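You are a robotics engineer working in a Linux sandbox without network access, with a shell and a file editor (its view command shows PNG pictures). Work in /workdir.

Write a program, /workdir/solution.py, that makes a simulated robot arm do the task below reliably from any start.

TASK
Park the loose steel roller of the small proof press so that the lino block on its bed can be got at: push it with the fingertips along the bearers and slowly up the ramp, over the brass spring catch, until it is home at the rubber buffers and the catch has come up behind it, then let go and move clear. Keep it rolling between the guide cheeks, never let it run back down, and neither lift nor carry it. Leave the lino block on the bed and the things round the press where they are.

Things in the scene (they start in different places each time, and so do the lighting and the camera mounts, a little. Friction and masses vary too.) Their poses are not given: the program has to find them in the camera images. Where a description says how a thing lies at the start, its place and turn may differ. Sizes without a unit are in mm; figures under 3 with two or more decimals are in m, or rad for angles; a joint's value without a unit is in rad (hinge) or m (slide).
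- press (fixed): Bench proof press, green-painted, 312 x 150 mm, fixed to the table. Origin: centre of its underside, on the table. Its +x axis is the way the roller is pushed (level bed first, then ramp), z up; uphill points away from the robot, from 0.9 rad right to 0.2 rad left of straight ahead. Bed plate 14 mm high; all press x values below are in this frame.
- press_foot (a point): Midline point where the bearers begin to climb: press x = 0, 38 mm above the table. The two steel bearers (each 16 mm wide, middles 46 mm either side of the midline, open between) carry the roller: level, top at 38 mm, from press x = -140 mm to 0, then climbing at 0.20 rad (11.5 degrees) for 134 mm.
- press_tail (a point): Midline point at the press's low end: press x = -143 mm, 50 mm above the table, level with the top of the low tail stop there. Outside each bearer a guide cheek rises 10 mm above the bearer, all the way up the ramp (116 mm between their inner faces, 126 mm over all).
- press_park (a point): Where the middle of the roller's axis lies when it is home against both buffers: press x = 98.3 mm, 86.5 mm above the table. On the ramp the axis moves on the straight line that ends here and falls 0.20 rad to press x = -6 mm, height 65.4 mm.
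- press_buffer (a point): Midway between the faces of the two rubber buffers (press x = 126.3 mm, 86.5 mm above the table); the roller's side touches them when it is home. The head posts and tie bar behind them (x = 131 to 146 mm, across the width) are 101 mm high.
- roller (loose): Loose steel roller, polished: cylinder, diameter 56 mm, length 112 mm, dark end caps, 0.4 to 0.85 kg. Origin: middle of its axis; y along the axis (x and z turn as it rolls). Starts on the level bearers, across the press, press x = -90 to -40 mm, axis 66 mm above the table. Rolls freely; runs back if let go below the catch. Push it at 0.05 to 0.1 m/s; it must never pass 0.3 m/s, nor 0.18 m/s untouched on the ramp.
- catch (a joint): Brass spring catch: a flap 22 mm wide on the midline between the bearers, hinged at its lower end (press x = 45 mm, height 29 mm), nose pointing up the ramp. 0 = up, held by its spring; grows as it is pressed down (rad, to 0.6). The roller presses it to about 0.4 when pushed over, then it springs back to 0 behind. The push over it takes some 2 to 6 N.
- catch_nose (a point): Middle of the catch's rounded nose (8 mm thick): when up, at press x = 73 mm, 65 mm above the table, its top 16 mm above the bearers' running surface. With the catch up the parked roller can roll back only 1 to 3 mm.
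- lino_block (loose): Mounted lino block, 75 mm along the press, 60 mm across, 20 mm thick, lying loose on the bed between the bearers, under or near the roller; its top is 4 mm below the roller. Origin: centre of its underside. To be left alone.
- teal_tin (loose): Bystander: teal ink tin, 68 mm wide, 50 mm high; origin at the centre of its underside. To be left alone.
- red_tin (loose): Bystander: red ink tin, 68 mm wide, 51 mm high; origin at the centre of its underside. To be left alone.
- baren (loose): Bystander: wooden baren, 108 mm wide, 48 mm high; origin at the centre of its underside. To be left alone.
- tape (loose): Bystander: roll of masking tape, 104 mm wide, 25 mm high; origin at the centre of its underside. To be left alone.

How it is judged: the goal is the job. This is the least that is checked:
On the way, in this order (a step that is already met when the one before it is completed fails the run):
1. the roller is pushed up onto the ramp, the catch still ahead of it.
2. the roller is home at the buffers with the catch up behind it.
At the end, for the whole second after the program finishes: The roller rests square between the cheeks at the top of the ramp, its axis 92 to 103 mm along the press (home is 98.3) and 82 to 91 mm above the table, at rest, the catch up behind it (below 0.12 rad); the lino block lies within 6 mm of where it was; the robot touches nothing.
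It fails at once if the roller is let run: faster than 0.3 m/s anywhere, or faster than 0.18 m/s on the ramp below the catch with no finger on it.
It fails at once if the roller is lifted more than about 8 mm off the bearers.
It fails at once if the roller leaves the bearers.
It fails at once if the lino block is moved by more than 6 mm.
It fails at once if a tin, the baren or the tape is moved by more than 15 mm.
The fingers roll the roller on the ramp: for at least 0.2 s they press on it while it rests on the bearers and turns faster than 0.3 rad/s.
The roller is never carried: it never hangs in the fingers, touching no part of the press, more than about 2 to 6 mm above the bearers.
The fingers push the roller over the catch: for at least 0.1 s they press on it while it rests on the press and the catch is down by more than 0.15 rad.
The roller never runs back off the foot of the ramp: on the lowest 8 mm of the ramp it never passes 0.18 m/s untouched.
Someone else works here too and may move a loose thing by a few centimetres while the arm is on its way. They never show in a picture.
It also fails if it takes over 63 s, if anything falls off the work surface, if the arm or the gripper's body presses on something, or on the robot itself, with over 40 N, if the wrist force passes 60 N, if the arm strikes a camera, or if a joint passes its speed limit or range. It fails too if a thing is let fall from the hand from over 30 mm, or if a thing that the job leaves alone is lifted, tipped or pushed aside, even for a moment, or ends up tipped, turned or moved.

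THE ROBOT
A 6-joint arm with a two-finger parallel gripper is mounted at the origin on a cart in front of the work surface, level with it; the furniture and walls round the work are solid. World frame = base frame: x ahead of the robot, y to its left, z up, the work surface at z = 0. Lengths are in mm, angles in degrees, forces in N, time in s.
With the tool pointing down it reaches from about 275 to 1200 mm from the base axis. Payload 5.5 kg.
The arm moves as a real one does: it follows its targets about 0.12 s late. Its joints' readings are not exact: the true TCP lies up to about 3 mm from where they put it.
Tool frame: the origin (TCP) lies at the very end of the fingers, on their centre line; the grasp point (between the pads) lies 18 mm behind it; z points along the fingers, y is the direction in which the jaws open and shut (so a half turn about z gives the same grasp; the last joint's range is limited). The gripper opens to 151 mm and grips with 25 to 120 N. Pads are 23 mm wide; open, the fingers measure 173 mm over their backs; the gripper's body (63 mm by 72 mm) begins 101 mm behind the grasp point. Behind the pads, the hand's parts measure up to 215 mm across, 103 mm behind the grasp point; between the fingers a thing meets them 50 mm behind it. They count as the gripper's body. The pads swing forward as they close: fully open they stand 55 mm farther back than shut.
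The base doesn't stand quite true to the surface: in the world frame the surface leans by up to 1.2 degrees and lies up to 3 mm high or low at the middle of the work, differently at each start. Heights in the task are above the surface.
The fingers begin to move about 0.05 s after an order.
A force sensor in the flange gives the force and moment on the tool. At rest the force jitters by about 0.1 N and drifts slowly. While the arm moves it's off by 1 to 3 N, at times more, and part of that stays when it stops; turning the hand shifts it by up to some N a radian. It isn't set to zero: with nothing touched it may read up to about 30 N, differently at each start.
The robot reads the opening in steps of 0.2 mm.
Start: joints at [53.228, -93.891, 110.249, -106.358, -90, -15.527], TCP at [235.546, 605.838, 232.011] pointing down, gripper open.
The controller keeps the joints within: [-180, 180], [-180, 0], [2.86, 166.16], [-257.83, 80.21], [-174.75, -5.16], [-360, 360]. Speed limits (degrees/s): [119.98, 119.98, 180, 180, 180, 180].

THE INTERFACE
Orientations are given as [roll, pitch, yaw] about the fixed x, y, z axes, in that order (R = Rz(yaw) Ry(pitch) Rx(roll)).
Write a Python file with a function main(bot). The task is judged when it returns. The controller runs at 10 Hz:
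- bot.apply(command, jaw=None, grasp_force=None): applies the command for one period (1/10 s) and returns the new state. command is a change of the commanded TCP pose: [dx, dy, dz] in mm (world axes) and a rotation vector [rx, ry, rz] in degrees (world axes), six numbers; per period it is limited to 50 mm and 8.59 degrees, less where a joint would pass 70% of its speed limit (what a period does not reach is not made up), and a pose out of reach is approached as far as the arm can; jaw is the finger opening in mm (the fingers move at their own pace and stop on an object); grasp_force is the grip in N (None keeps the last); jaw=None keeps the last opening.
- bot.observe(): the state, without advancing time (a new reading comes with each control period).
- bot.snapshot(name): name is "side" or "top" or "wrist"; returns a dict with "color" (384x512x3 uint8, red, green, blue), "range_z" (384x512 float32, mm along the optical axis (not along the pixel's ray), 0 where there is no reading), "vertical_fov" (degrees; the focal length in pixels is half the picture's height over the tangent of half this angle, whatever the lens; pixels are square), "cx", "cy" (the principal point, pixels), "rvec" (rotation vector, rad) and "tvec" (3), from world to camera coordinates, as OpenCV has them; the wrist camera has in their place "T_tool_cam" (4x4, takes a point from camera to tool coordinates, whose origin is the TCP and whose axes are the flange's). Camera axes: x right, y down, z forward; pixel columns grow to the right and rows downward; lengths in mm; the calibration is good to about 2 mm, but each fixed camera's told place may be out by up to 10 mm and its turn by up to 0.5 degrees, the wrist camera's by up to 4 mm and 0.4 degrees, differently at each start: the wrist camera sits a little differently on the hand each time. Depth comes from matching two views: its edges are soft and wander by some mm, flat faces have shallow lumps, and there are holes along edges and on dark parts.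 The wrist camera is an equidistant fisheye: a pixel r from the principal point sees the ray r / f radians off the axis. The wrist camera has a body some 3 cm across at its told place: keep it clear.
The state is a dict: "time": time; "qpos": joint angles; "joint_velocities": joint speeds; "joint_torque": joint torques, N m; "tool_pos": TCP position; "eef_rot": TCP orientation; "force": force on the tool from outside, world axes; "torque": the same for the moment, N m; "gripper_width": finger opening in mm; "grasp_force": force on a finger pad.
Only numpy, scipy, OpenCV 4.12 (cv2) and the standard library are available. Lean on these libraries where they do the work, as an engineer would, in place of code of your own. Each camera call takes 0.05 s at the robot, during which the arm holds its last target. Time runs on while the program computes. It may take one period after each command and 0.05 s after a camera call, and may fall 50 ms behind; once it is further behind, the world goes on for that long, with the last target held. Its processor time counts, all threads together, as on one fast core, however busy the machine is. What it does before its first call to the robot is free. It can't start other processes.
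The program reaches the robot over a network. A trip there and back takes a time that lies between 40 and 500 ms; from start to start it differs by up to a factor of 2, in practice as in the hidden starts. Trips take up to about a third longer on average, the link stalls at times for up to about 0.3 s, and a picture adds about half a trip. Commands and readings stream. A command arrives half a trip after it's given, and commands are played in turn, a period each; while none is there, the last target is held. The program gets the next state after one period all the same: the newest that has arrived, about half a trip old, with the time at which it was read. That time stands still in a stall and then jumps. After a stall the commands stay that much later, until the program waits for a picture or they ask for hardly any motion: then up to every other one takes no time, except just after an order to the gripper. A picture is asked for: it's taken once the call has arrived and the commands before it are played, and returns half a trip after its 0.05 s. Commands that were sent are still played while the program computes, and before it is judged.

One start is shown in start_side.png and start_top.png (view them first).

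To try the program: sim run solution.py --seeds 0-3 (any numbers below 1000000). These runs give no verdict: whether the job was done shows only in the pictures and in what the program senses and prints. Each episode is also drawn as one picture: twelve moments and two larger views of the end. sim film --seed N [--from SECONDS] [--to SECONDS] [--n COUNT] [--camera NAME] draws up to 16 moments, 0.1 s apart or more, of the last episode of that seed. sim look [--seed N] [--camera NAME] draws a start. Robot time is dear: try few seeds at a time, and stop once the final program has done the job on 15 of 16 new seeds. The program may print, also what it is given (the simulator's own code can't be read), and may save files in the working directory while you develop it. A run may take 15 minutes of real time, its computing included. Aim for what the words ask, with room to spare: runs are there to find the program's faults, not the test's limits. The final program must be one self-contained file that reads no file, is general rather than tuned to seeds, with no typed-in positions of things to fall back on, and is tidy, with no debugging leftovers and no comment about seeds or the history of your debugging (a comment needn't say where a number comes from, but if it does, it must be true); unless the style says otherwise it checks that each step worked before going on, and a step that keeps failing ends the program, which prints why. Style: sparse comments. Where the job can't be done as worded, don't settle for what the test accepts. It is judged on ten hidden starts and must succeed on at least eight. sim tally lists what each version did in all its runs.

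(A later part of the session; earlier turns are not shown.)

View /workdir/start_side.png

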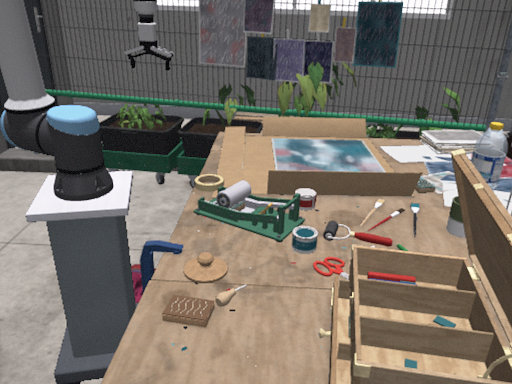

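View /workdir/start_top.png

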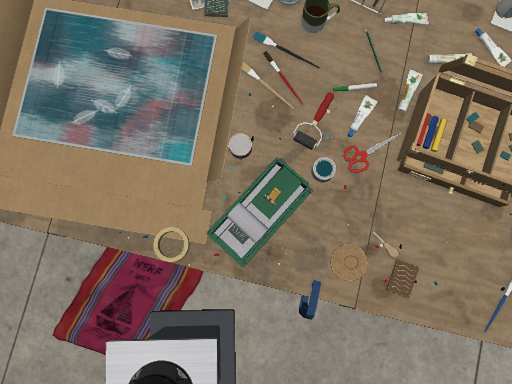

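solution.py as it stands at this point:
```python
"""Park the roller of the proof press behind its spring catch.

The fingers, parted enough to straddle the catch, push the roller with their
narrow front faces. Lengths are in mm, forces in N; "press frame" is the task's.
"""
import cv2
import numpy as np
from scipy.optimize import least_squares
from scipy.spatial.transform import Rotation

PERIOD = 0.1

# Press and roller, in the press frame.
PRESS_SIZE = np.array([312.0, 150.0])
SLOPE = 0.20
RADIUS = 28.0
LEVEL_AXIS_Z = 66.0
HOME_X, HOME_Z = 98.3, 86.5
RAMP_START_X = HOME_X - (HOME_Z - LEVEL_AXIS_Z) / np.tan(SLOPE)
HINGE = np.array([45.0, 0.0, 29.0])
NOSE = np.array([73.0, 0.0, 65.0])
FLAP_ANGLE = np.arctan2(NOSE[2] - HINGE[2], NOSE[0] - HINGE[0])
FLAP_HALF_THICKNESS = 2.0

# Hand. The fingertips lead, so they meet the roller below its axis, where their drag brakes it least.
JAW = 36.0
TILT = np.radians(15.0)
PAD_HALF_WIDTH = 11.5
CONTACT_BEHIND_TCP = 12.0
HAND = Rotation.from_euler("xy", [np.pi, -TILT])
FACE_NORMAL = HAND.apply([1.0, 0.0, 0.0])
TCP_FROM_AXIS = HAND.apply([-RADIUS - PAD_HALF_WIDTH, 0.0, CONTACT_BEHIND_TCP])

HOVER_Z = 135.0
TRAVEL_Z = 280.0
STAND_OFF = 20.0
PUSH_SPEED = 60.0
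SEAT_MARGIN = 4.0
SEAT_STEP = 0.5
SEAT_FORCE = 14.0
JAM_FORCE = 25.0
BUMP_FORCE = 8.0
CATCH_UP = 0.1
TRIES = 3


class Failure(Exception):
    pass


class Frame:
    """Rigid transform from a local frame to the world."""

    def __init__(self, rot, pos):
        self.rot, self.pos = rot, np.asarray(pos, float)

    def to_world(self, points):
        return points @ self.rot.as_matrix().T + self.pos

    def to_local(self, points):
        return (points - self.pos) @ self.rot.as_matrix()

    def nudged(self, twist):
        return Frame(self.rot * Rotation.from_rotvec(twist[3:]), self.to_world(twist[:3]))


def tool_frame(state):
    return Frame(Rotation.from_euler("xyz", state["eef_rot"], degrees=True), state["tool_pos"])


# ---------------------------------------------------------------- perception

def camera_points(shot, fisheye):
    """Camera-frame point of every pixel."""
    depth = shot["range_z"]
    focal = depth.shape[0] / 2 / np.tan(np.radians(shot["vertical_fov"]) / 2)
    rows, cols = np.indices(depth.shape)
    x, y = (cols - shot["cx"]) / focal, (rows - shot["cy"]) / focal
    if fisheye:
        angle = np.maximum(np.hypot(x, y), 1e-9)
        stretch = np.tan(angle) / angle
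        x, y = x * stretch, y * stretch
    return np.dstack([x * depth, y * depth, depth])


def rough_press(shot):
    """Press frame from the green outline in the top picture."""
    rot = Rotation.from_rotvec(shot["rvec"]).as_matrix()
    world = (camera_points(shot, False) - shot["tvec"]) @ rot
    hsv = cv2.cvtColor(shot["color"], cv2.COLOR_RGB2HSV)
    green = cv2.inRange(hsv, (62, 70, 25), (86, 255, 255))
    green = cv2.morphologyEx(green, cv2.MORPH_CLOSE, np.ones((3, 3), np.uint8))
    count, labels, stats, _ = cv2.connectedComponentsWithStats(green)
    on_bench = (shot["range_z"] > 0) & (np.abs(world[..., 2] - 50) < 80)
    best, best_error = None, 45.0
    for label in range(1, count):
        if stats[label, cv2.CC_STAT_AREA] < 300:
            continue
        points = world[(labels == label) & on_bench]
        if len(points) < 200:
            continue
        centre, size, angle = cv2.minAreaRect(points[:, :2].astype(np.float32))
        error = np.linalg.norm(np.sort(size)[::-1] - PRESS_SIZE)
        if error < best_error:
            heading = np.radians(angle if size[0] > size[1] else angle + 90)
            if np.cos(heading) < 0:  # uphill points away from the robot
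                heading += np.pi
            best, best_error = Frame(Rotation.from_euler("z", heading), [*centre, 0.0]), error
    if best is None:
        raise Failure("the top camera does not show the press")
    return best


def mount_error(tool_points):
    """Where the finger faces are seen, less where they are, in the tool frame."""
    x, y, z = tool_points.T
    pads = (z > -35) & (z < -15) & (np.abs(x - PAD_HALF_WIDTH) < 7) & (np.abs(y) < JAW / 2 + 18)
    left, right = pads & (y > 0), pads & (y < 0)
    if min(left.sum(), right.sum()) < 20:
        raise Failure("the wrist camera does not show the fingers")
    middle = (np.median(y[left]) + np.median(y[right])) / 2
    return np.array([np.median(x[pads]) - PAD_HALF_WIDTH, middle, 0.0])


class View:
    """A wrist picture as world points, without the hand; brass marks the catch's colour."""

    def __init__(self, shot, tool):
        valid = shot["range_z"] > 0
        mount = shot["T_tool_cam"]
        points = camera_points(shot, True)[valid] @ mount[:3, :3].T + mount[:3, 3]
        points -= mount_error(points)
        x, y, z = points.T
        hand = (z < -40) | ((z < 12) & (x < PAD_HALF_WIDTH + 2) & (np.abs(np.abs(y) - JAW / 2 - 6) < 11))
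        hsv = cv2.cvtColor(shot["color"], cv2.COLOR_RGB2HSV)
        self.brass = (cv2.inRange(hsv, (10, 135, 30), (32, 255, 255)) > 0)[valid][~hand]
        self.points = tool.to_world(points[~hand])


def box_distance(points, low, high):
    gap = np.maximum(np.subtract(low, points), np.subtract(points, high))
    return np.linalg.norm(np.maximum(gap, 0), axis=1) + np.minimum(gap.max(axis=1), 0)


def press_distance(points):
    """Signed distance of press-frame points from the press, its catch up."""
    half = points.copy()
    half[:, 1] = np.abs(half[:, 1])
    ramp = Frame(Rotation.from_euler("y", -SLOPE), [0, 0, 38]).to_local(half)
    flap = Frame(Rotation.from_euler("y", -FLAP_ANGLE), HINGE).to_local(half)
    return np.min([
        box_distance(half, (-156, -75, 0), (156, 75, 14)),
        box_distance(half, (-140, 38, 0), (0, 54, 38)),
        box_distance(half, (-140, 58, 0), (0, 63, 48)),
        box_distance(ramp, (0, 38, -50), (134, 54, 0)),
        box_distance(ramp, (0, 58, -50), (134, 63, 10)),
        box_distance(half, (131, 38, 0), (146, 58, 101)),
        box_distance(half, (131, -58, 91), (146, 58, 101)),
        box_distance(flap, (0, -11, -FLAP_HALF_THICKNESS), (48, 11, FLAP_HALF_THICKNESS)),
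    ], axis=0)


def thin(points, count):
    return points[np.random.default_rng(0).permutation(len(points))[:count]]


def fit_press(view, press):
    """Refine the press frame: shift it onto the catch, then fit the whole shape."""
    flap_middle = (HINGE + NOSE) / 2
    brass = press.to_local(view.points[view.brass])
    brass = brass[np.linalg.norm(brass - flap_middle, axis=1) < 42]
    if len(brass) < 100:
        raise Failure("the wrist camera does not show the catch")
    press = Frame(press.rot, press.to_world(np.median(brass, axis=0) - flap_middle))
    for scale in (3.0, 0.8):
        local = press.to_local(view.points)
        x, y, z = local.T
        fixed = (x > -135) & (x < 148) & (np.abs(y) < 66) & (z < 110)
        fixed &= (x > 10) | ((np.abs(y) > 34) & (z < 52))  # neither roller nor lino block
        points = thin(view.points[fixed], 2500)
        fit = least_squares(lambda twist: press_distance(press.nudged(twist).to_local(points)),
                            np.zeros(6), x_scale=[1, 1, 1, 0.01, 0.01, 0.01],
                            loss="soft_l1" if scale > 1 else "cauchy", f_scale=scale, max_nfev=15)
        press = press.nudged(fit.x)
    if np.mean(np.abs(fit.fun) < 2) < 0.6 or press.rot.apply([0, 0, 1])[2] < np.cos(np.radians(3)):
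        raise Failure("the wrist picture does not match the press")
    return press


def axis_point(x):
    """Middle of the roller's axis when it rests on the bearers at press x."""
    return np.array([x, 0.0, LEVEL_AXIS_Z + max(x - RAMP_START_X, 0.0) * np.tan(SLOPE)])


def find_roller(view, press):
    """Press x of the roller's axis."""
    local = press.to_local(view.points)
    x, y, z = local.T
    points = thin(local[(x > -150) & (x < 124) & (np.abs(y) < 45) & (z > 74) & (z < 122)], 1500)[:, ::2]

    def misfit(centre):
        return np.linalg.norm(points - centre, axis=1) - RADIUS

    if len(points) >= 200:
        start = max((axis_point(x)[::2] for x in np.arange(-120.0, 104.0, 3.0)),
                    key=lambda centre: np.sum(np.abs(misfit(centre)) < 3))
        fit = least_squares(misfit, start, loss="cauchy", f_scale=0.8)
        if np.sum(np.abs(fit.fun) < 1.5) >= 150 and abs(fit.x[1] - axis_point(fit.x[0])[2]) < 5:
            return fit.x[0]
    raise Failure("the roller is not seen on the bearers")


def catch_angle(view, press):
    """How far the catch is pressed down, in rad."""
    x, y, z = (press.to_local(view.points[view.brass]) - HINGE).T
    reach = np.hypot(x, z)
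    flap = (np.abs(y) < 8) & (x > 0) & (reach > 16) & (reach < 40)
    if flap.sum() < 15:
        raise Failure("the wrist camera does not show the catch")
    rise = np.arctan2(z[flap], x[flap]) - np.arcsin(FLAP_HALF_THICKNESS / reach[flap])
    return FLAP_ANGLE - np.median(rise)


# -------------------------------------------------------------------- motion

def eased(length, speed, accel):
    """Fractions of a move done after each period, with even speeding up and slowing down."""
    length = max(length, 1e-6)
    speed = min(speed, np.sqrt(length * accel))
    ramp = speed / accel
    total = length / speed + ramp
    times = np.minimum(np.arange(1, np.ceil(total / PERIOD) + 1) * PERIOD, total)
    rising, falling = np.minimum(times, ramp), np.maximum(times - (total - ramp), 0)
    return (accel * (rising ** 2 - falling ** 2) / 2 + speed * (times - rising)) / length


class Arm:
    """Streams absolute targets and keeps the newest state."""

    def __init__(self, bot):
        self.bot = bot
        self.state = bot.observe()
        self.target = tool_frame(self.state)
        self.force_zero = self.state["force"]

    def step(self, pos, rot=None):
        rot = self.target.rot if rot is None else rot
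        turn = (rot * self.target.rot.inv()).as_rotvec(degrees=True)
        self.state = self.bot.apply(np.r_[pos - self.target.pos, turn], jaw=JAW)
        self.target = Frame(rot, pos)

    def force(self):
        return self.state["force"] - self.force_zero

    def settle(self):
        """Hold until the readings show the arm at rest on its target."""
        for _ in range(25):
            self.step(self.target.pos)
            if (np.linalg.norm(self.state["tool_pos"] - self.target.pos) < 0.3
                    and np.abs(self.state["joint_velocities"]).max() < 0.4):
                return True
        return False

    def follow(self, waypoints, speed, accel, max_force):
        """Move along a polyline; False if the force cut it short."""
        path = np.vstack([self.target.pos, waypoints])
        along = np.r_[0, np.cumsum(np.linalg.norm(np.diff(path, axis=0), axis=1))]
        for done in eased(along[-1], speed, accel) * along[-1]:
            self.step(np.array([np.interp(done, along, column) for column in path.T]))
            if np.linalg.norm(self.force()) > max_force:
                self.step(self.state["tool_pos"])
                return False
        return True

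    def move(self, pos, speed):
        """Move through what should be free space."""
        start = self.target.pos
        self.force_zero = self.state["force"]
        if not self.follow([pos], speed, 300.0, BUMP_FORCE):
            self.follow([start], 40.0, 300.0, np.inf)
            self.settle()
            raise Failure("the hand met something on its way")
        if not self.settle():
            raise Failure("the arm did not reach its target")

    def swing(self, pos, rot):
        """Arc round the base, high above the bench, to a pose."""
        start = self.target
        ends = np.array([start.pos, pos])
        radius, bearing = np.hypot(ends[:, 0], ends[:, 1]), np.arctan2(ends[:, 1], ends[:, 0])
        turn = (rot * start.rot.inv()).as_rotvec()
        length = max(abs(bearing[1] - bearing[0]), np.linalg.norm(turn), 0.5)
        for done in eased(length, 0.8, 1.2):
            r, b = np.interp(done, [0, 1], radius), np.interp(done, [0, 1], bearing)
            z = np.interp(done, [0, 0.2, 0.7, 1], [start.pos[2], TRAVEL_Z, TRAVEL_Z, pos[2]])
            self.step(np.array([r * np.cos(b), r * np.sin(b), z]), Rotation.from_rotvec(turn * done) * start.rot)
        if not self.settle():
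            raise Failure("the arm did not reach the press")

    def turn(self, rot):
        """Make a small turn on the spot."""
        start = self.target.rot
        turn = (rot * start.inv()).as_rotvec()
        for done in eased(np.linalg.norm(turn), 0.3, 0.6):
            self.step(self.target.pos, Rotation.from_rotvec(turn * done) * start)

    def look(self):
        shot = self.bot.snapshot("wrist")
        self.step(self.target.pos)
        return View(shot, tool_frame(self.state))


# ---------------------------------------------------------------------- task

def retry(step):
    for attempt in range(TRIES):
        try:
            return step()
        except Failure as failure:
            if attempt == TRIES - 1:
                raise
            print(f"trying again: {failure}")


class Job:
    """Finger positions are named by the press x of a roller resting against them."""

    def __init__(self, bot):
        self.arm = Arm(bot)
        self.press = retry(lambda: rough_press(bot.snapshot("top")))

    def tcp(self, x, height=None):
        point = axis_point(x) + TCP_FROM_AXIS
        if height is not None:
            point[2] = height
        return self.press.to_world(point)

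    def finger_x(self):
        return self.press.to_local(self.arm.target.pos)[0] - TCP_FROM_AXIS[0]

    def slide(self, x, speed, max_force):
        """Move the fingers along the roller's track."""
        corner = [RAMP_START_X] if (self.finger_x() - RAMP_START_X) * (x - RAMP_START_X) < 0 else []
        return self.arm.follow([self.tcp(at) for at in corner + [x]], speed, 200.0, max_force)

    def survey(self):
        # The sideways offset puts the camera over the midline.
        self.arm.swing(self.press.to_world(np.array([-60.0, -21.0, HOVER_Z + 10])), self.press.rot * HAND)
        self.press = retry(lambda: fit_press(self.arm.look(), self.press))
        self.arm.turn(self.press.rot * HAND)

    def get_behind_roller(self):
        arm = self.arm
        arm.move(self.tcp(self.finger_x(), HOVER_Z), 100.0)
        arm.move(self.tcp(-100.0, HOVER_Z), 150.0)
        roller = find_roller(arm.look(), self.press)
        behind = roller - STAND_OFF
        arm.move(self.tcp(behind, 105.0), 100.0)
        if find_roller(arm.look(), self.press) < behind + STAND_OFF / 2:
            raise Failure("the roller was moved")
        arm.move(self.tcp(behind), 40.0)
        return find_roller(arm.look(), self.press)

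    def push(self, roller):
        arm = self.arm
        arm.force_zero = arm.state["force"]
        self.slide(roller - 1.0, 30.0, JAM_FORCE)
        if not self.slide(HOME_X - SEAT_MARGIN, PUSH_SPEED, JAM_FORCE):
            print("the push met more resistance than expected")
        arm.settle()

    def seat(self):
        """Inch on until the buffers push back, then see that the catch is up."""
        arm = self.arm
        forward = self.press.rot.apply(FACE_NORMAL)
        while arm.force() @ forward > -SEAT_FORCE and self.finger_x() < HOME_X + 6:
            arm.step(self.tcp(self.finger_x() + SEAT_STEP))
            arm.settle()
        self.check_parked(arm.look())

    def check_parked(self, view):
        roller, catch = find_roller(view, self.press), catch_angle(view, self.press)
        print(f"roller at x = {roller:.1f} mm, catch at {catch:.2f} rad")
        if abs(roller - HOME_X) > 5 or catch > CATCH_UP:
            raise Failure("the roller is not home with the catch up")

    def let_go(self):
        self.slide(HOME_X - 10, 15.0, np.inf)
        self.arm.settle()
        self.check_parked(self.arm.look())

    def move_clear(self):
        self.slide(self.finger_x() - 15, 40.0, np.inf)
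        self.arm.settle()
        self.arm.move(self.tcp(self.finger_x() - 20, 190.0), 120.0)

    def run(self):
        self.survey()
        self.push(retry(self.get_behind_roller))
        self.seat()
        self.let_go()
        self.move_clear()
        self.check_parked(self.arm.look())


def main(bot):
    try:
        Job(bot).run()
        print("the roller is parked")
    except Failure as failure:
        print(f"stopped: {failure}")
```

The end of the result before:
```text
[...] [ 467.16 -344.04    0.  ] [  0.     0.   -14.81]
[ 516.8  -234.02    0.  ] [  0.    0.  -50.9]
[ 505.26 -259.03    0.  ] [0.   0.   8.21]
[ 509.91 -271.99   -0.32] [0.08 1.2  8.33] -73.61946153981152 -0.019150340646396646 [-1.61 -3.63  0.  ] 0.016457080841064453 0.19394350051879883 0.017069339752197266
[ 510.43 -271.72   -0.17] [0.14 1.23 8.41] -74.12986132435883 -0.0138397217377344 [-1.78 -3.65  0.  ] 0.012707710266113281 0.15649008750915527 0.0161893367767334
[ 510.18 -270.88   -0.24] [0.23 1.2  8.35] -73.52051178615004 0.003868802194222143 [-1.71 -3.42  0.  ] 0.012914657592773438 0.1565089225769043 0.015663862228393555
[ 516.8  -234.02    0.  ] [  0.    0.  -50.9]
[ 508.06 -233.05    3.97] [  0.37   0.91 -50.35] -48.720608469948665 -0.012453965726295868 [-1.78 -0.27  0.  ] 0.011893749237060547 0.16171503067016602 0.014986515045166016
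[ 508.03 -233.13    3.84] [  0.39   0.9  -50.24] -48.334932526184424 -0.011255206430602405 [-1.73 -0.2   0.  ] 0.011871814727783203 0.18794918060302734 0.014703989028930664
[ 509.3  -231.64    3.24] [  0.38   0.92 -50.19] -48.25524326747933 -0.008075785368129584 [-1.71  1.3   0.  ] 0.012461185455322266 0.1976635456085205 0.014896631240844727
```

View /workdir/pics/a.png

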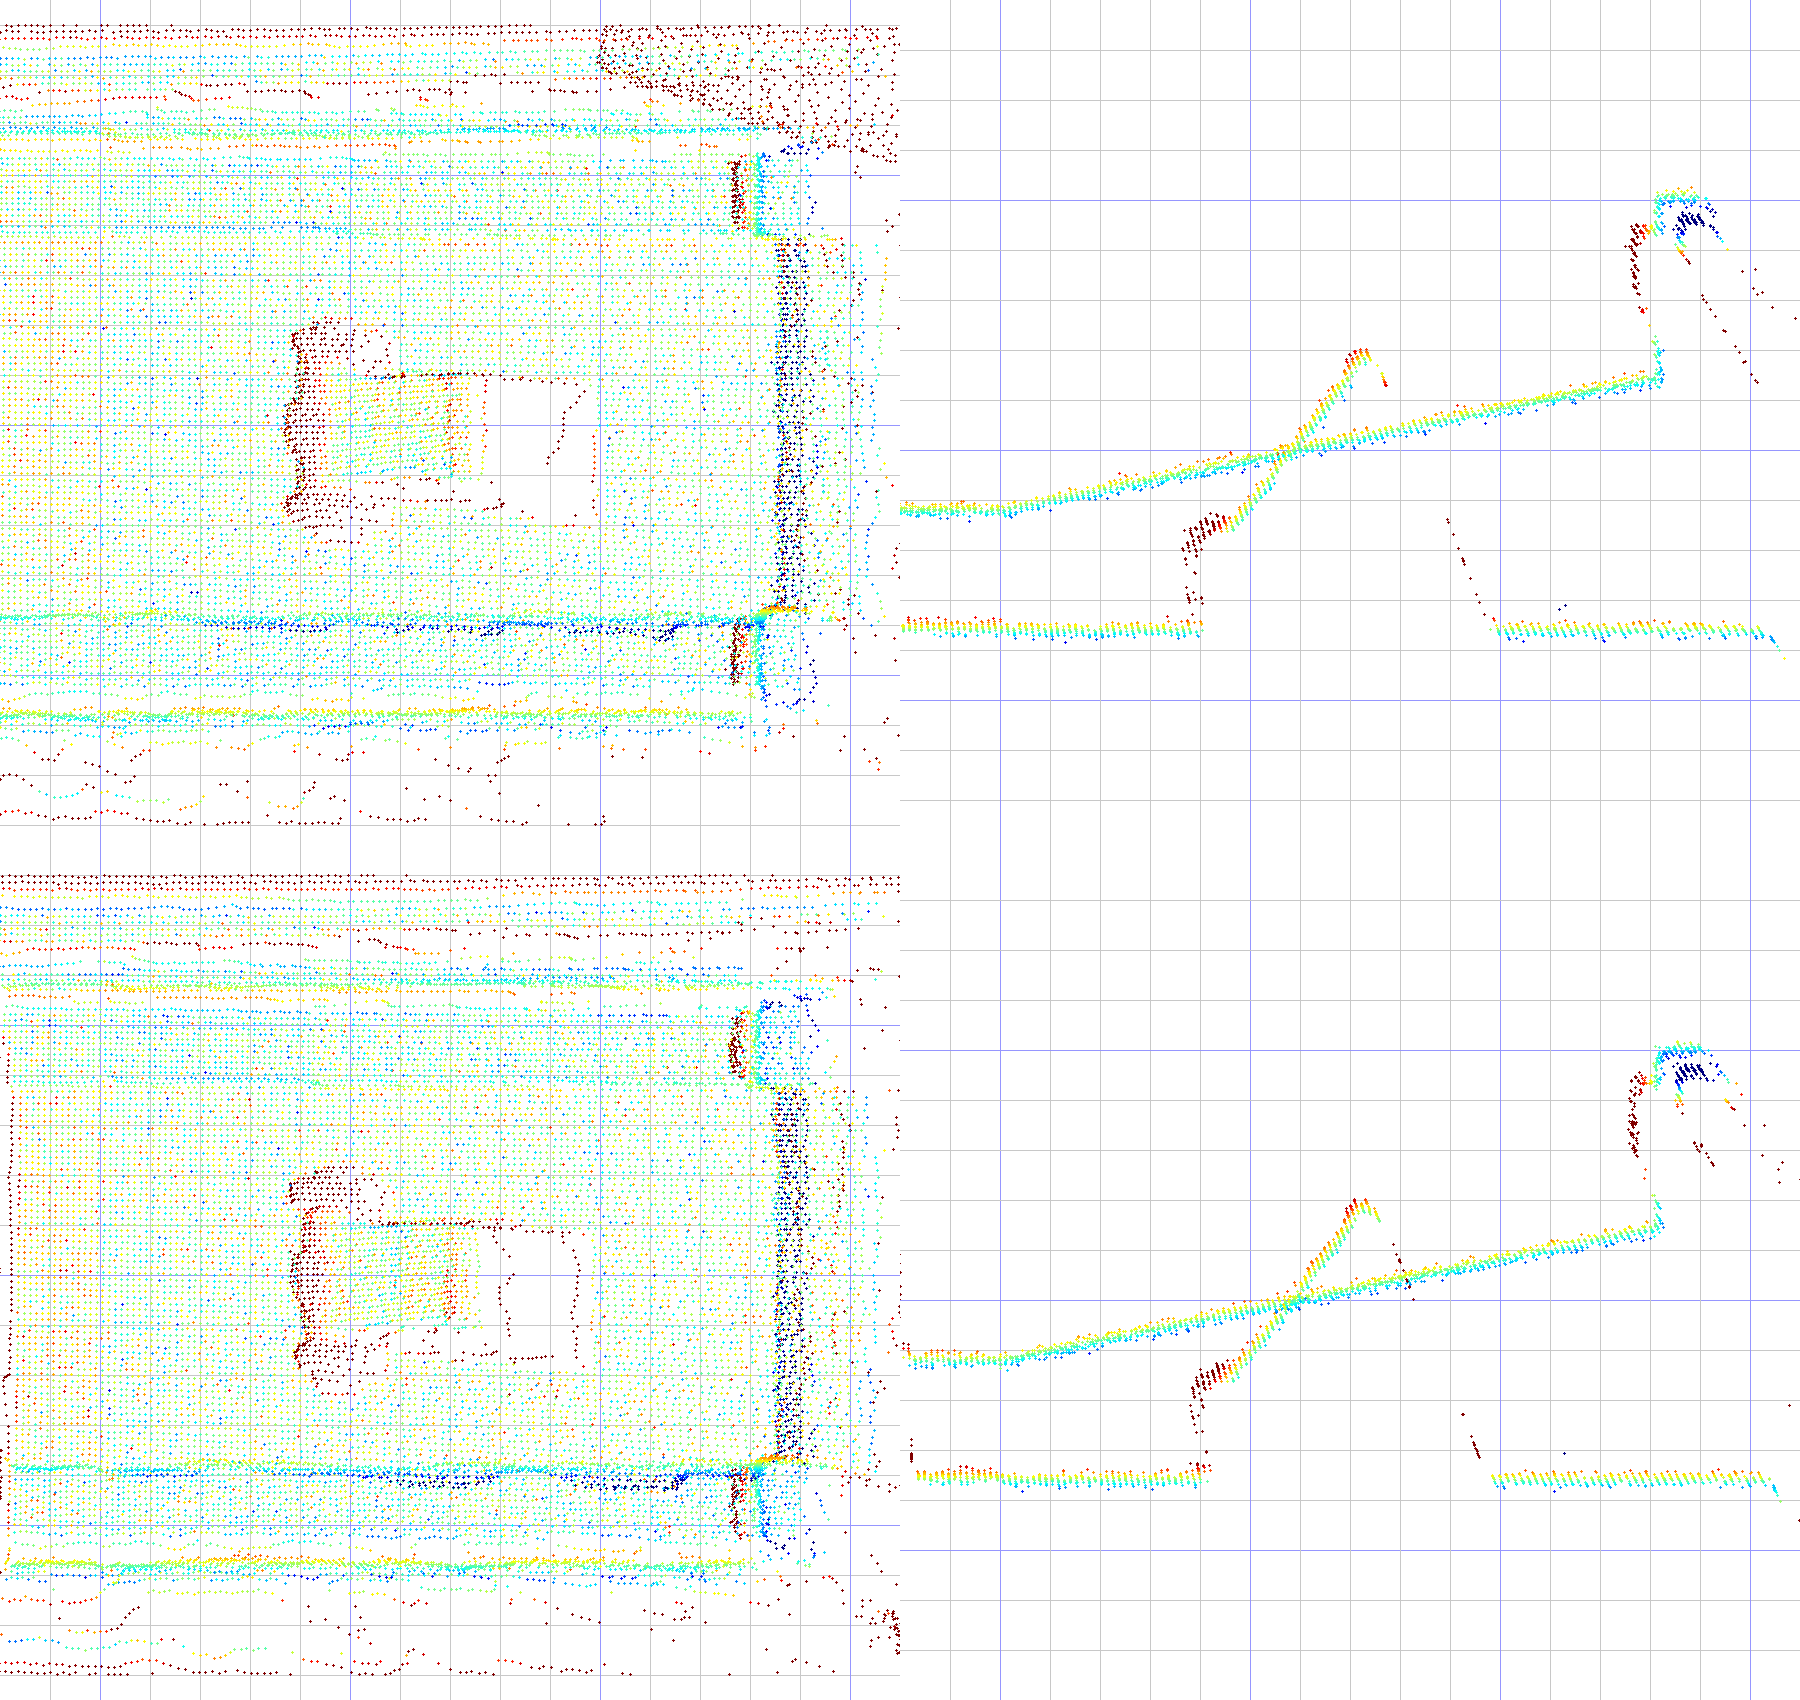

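```bash
cd /workdir; python3 - <<'E'
s=open('solution.py').read()
s=s.replace("""        box_distance(half, (131, -58, 91), (146, 58, 101)),
""","""        box_distance(half, (135, -58, 90), (142, 58, 97)),
        box_distance(half, (126.3, 39, 78), (131, 53, 95)),
""")
s=s.replace('''def mount_error(tool_points):
    """Where the finger faces are seen, less where they are, in the tool frame."""
    x, y, z = tool_points.T
''','''def tool_points(shot):
    """Tool-frame points of the wrist picture's pixels that have a depth."""
    mount = shot["T_tool_cam"]
    return camera_points(shot, True)[shot["range_z"] > 0] @ mount[:3, :3].T + mount[:3, 3]


def mount_error(shot):
    """Where the finger faces are seen, less where they are, in the tool frame."""
    x, y, z = tool_points(shot).T
''')
s=s.replace('''tool):
        valid = shot["range_z"] > 0
        mount = shot["T_tool_cam"]
        points = camera_points(shot, True)[valid] @ mount[:3, :3].T + mount[:3, 3]
        points -= mount_error(points)
''','''tool, error):
        points = tool_points(shot) - error
''').replace("> 0)[valid][~hand]",'> 0)[shot["range_z"] > 0][~hand]')
s=s.replace('''        return View(shot, tool_frame(self.state))''','''        if self.mount_error is None:
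            self.mount_error = mount_error(shot)
        return View(shot, tool_frame(self.state), self.mount_error)''')
s=s.replace('''        self.force_zero = self.state["force"]

    def step''','''        self.force_zero = self.state["force"]
        self.mount_error = None

    def step''')
open('solution.py','w').write(s)
E
cat > dev/tail.py <<'E'

import pickle, time
class Rec:
    def __init__(s,b): s.b=b; s.log=[]; s.shots=[]
    def observe(s): return s.b.observe()
    def apply(s,c,**k):
        st=s.b.apply(c,**k); s.log.append((np.array(c),st)); return st
    def snapshot(s,n):
        d=s.b.snapshot(n); s.shots.append((len(s.log),n,d)); return d
_jobs=[]
_init=Job.__init__
def _i(self,bot): _jobs.append(self); _init(self,bot)
Job.__init__=_i
_main=main
def main(bot):
    r=Rec(bot)
    try: _main(r)
    finally:
        j=_jobs[-1]; name='/workdir/data/r_%d_%d.pkl'%(time.time(),j.press.pos[0]); print(name)
        pickle.dump(dict(log=r.log,shots=r.shots,press=(j.press.rot.as_matrix(),j.press.pos),me=j.arm.mount_error),open(name,'wb'))
E
cat > dev/an.py <<'E'
import sys,pickle;sys.path[:0]=['.','dev']
from solution import *
np.set_printoptions(precision=1,suppress=True,linewidth=150)
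d=pickle.load(open(sys.argv[1],'rb'));p=Frame(Rotation.from_matrix(d['press'][0]),d['press'][1]);print(d['me'])
f0=None;sh={i:s for i,n,s in d['shots'] if n=='wrist'};last=None
for i,(c,s) in enumerate(d['log']):
    q=p.to_local(s['tool_pos'])-TCP_FROM_AXIS
    if i in sh:
        v=View(sh[i],tool_frame(s),d['me'])
        try: print('LOOK',s['time'],q,'roller %.1f'%find_roller(v,p),'catch %.2f'%catch_angle(v,p))
        except Failure as e: print('LOOK',e)
    if f0 is None and q[2]<67 and abs(q[1])<5: f0=s['force']
    if f0 is not None and q[2]<95:
        F=(p.rot*HAND).inv().apply(s['force']-f0)
        if last is None or np.abs(np.r_[q,F]-last).max()>.35: print('%.2f'%s['time'],q,'N=%.1f side=%.1f up=%.1f'%(-F[0],F[1],-F[2]));last=np.r_[q,F]
E
cat solution.py dev/tail.py > dev/logged.py; sim run dev/logged.py --seeds 0; python3 dev/an.py $(ls data/r_*|tail -1)
```

```text
seed 0: ran (55.46 s, 0.15 s of it while the program computed)
  peaks (forces smoothed over 0.04 s; joint_speed as a share of its limit): {'wrist_N': 17.09, 'joint_speed': 0.32}
  printed:
    roller at x = 99.5 mm, catch at 0.00 rad
    roller at x = 97.5 mm, catch at -0.01 rad
    roller at x = 97.1 mm, catch at -0.02 rad
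    the roller is parked
    /workdir/data/r_1799213728_508.pkl
seed 0 drawn, picture: /workdir/pics/film_7_0.png
1 run
[-1.8 -0.5  0. ]
LOOK 5.2583 [-21.6 -12.9 161.9] roller -48.8 catch -0.01
LOOK 9.4167 [-100.     0.   156.8] roller -48.8 catch -0.01
LOOK 11.725 [-68.8   0.  126.8] roller -48.7 catch -0.01
13.93 [-68.9  -0.   66.3] N=-0.0 side=0.0 up=-0.0
14.03 [-68.9  -0.   66.1] N=0.4 side=-0.1 up=0.0
LOOK 14.7667 [-68.8   0.   66. ] roller -48.5 catch 0.00
14.89 [-68.8   0.   66. ] N=0.4 side=-0.1 up=0.4
15.00 [-68.8   0.   66. ] N=0.4 side=-0.1 up=-0.0
15.42 [-68.   0.  66.] N=0.7 side=0.4 up=0.1
15.52 [-65.9   0.   66. ] N=0.6 side=0.5 up=-0.2
15.62 [-63.1   0.   66. ] N=-0.6 side=-1.1 up=-0.2
15.70 [-60.6   0.   66. ] N=0.4 side=-0.7 up=-0.2
15.78 [-58.3   0.   66. ] N=0.8 side=-0.6 up=-0.8
15.92 [-54.1   0.   66. ] N=0.7 side=-0.8 up=-1.0
16.00 [-51.8   0.   66. ] N=0.2 side=-0.4 up=-0.1
16.11 [-50.  -0.  66.] N=0.5 side=-0.3 up=-0.4
16.19 [-49.1  -0.   66. ] N=1.8 side=-0.8 up=-0.2
16.32 [-46.2   0.   65.9] N=1.4 side=-0.2 up=-0.1
16.40 [-42.8   0.   66. ] N=1.1 side=0.7 up=-0.2
16.52 [-36.4   0.   66. ] N=1.0 side=-0.5 up=-0.0
16.62 [-30.4   0.   66. ] N=0.5 side=0.2 up=-0.9
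16.71 [-25.   0.  66.] N=1.2 side=-0.6 up=-0.4
16.79 [-20.   0.  66.] N=0.5 side=-0.3 up=-1.1
16.87 [-15.5   0.   66. ] N=-0.1 side=-0.5 up=-0.4
17.01 [-7.   0.  66.1] N=-0.4 side=0.1 up=-0.4
17.12 [-0.7  0.  66.6] N=3.0 side=-0.6 up=0.9
17.19 [ 3.6 -0.  67.2] N=2.8 side=-0.4 up=0.2
17.32 [10.9  0.  68.6] N=3.1 side=-0.0 up=0.5
17.43 [17.3  0.  69.9] N=3.4 side=0.1 up=-0.1
17.48 [20.8  0.  70.6] N=2.9 side=-0.5 up=-0.5
17.54 [24.2  0.  71.3] N=3.5 side=-0.7 up=-0.2
17.71 [34.   0.  73.3] N=3.7 side=0.2 up=0.6
17.79 [38.9  0.  74.3] N=2.7 side=-0.1 up=0.7
17.91 [45.6  0.  75.6] N=5.0 side=-0.7 up=0.9
18.02 [51.9  0.  76.8] N=5.4 side=-0.1 up=1.0
18.12 [57.8  0.  78. ] N=4.8 side=-0.7 up=0.8
18.20 [62.7  0.  79. ] N=4.3 side=0.9 up=0.2
18.27 [67.1  0.  79.9] N=3.9 side=-0.4 up=0.9
18.38 [73.1  0.  81.2] N=3.4 side=-0.9 up=1.7
18.45 [77.5  0.  82.1] N=3.3 side=-0.0 up=0.9
18.60 [86.1  0.  84. ] N=1.4 side=0.1 up=-0.4
18.70 [90.   0.  84.8] N=1.1 side=-0.4 up=-0.6
18.77 [92.2 -0.  85.2] N=0.4 side=-0.4 up=-0.4
18.90 [94.  -0.  85.6] N=-0.1 side=-0.4 up=-0.9
19.00 [94.3 -0.  85.7] N=-0.2 side=-0.0 up=-0.8
19.12 [94.3 -0.  85.7] N=-0.1 side=-0.5 up=-0.7
19.36 [94.3 -0.  85.7] N=0.2 side=-0.1 up=-1.1
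19.52 [94.3 -0.  85.7] N=-0.2 side=-0.4 up=-0.9
19.60 [94.5  0.  85.7] N=0.0 side=-0.8 up=-0.8
20.08 [94.8  0.  85.8] N=0.3 side=-0.4 up=-0.4
20.42 [95.3 -0.  85.9] N=-0.0 side=-0.4 up=-0.5
21.12 [95.8  0.  86. ] N=0.3 side=-0.5 up=-0.6
21.23 [95.8  0.  86. ] N=-0.1 side=-0.5 up=-0.7
21.30 [95.8  0.  86. ] N=0.3 side=-0.6 up=-0.5
21.81 [96.2  0.  86.1] N=0.3 side=-0.7 up=-0.5
21.92 [96.3  0.  86.1] N=0.3 side=-0.6 up=-0.2
22.50 [96.7  0.  86.2] N=0.4 side=-0.8 up=-0.4
23.02 [97.1  0.  86.3] N=0.8 side=-0.4 up=0.2
23.52 [97.2  0.  86.2] N=1.9 side=-0.4 up=0.3
23.62 [97.4  0.  86.2] N=2.4 side=-0.1 up=0.3
23.70 [97.5  0.  86.2] N=2.4 side=-0.0 up=1.0
24.06 [97.5  0.  86.2] N=2.5 side=0.0 up=0.7
25.72 [97.5  0.  86.2] N=2.9 side=-0.0 up=0.6
25.81 [97.5  0.  86.2] N=2.5 side=-0.1 up=0.8
26.23 [97.9  0.  86.2] N=2.3 side=0.1 up=0.4
26.40 [98.   0.  86.3] N=2.7 side=0.1 up=0.5
28.93 [98.5  0.  86.4] N=2.9 side=0.0 up=0.6
31.43 [98.8  0.  86.4] N=3.9 side=-0.1 up=1.0
31.71 [98.8  0.  86.3] N=4.4 side=-0.1 up=1.2
33.50 [98.8  0.  86.3] N=4.1 side=-0.3 up=1.6
33.62 [98.8  0.  86.3] N=4.6 side=-0.2 up=1.4
33.70 [98.8  0.  86.3] N=4.1 side=-0.3 up=1.5
33.98 [98.9  0.  86.3] N=5.6 side=0.1 up=1.7
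34.08 [99.   0.  86.2] N=6.7 side=-0.2 up=2.0
35.10 [99.   0.  86.2] N=6.7 side=-0.3 up=2.4
35.28 [99.   0.  86.2] N=7.0 side=-0.3 up=2.2
35.49 [99.   0.  86.2] N=6.6 side=-0.3 up=2.0
36.17 [99.   0.  86.2] N=6.5 side=-0.2 up=2.4
36.52 [99.   0.  86.2] N=7.1 side=-0.2 up=2.3
36.62 [99.1  0.  86.1] N=9.0 side=0.0 up=2.5
36.70 [99.1  0.  86. ] N=9.1 side=-0.1 up=3.1
39.17 [99.2  0.  86. ] N=10.2 side=-0.1 up=3.2
39.29 [99.3  0.  85.9] N=11.4 side=0.1 up=3.4
39.39 [99.3  0.  85.8] N=11.8 side=-0.2 up=3.6
39.62 [99.3  0.  85.8] N=11.3 side=-0.2 up=4.0
39.90 [99.3  0.  85.8] N=11.6 side=-0.3 up=3.5
40.32 [99.3  0.  85.8] N=11.4 side=0.1 up=3.6
40.60 [99.3  0.  85.8] N=11.8 side=-0.3 up=3.8
40.68 [99.3  0.  85.8] N=11.4 side=-0.0 up=3.8
41.17 [99.3  0.  85.8] N=11.9 side=-0.1 up=3.7
41.82 [99.4  0.  85.7] N=13.3 side=0.0 up=3.9
41.92 [99.4  0.  85.7] N=13.8 side=-0.2 up=4.1
42.23 [99.4  0.  85.6] N=13.9 side=-0.2 up=4.6
42.50 [99.4  0.  85.6] N=14.0 side=-0.1 up=4.1
44.17 [99.4  0.  85.6] N=13.9 side=-0.5 up=4.3
44.41 [99.5  0.  85.6] N=15.5 side=0.0 up=4.5
44.48 [99.6  0.  85.5] N=16.3 side=-0.4 up=4.7
45.19 [99.6  0.  85.4] N=16.3 side=-0.0 up=4.9
45.72 [99.6  0.  85.4] N=16.6 side=-0.5 up=4.9
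45.82 [99.6  0.  85.4] N=16.6 side=-0.1 up=5.0
LOOK 47.1667 [99.6  0.  85.4] roller 99.5 catch 0.00
47.70 [99.5  0.  85.5] N=13.4 side=-0.3 up=1.9
47.78 [99.3  0.1 85.6] N=8.6 side=-1.2 up=-2.7
47.86 [99.   0.  85.8] N=4.6 side=-1.0 up=-2.1
48.00 [98.4 -0.  86.3] N=0.7 side=-0.6 up=-0.9
48.09 [97.2 -0.  86.1] N=1.1 side=-0.4 up=-1.6
48.21 [95.9  0.  86. ] N=-0.5 side=-0.1 up=-0.5
48.31 [94.5  0.  85.7] N=-0.6 side=-0.1 up=-0.5
48.41 [93.   0.  85.4] N=-0.3 side=-1.0 up=-0.7
48.51 [91.6  0.  85.1] N=-0.6 side=0.0 up=-0.2
48.61 [90.1  0.  84.8] N=-0.7 side=0.0 up=-0.6
48.72 [88.8  0.  84.6] N=-0.5 side=-0.3 up=-0.6
48.79 [88.4  0.  84.5] N=-0.0 side=-0.7 up=-0.7
LOOK 49.55 [88.3  0.  84.5] roller 97.5 catch -0.01
49.69 [88.3  0.  84.5] N=-0.5 side=-0.9 up=-0.4
49.79 [88.3  0.  84.5] N=0.0 side=-0.9 up=-0.3
50.20 [87.  -0.  84.2] N=-0.3 side=-0.5 up=-0.6
50.27 [85.4 -0.  83.9] N=-0.8 side=-0.7 up=-0.5
50.36 [82.3 -0.  83.3] N=-0.7 side=-0.4 up=-0.7
50.48 [77.9  0.  82.4] N=0.2 side=0.1 up=-0.9
50.59 [74.7  0.  81.7] N=0.1 side=-0.3 up=-0.6
50.70 [73.5  0.  81.5] N=-0.4 side=-0.4 up=-0.4
50.98 [73.3  0.  81.4] N=-0.4 side=-0.3 up=-0.7
51.38 [73.1 -0.  81.9] N=-0.6 side=-0.2 up=-1.2
51.48 [72.8 -0.  83.8] N=0.1 side=-1.0 up=-1.2
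51.59 [71.9 -0.  89.6] N=-0.4 side=-1.4 up=-1.6
LOOK 53.7833 [ 53.3   0.  211.8] roller 97.1 catch -0.02
```

View /workdir/pics/film_7_0.png

```bash
cd /workdir; sim film --seed 0 --from 16.2 --to 19.2 --n 16 --camera wrist; sim film --seed 0 --from 16.2 --to 19.2 --n 12 --camera side
```

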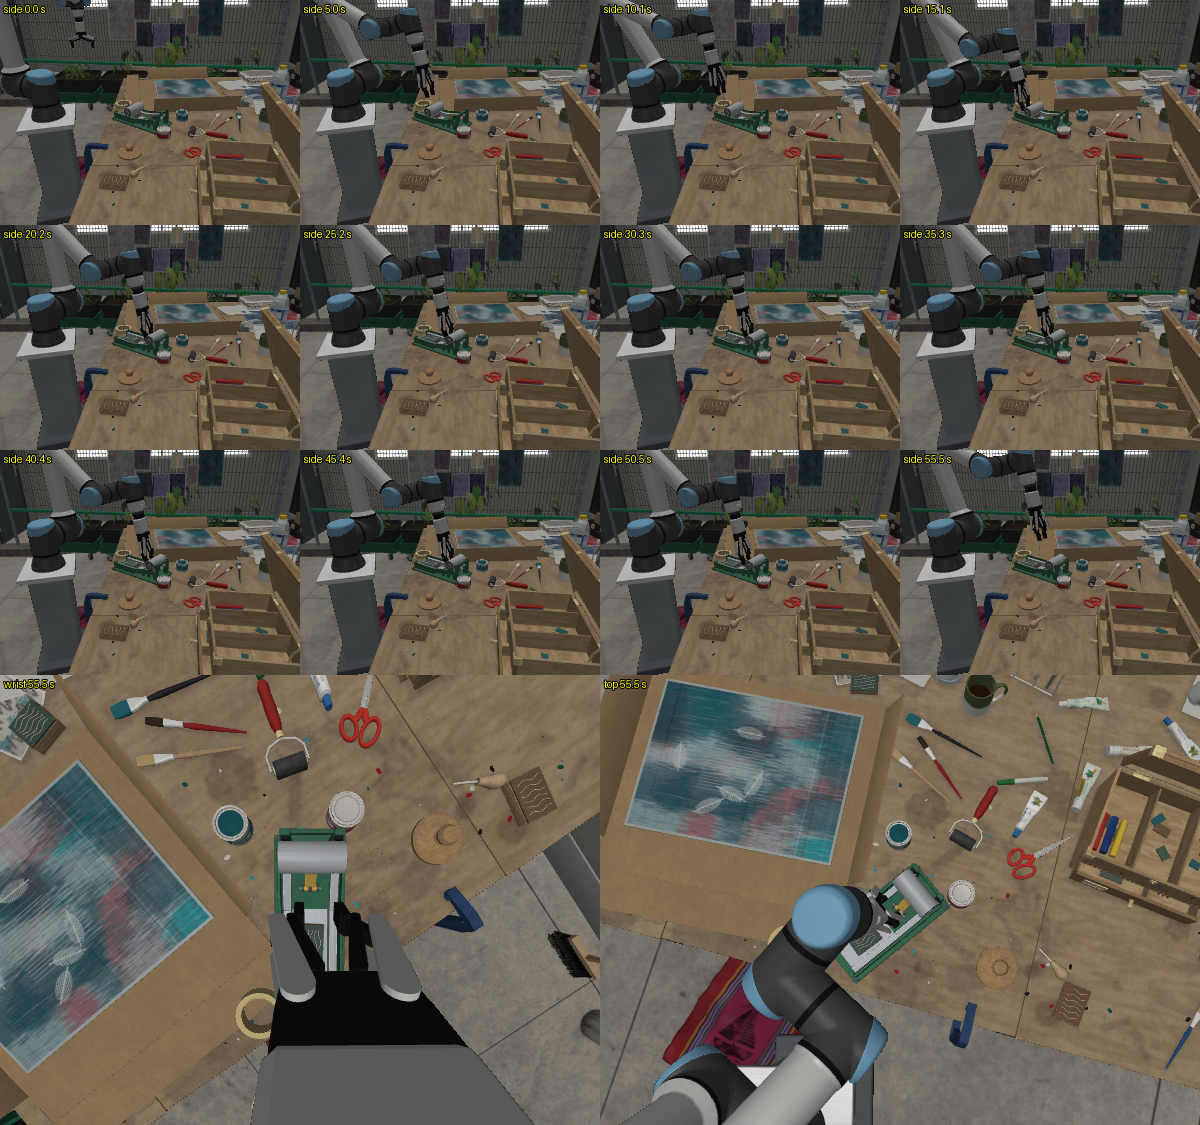

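```text
picture: /workdir/pics/part_0_0.png
picture: /workdir/pics/part_1_0.png
```

View /workdir/pics/part_0_0.png

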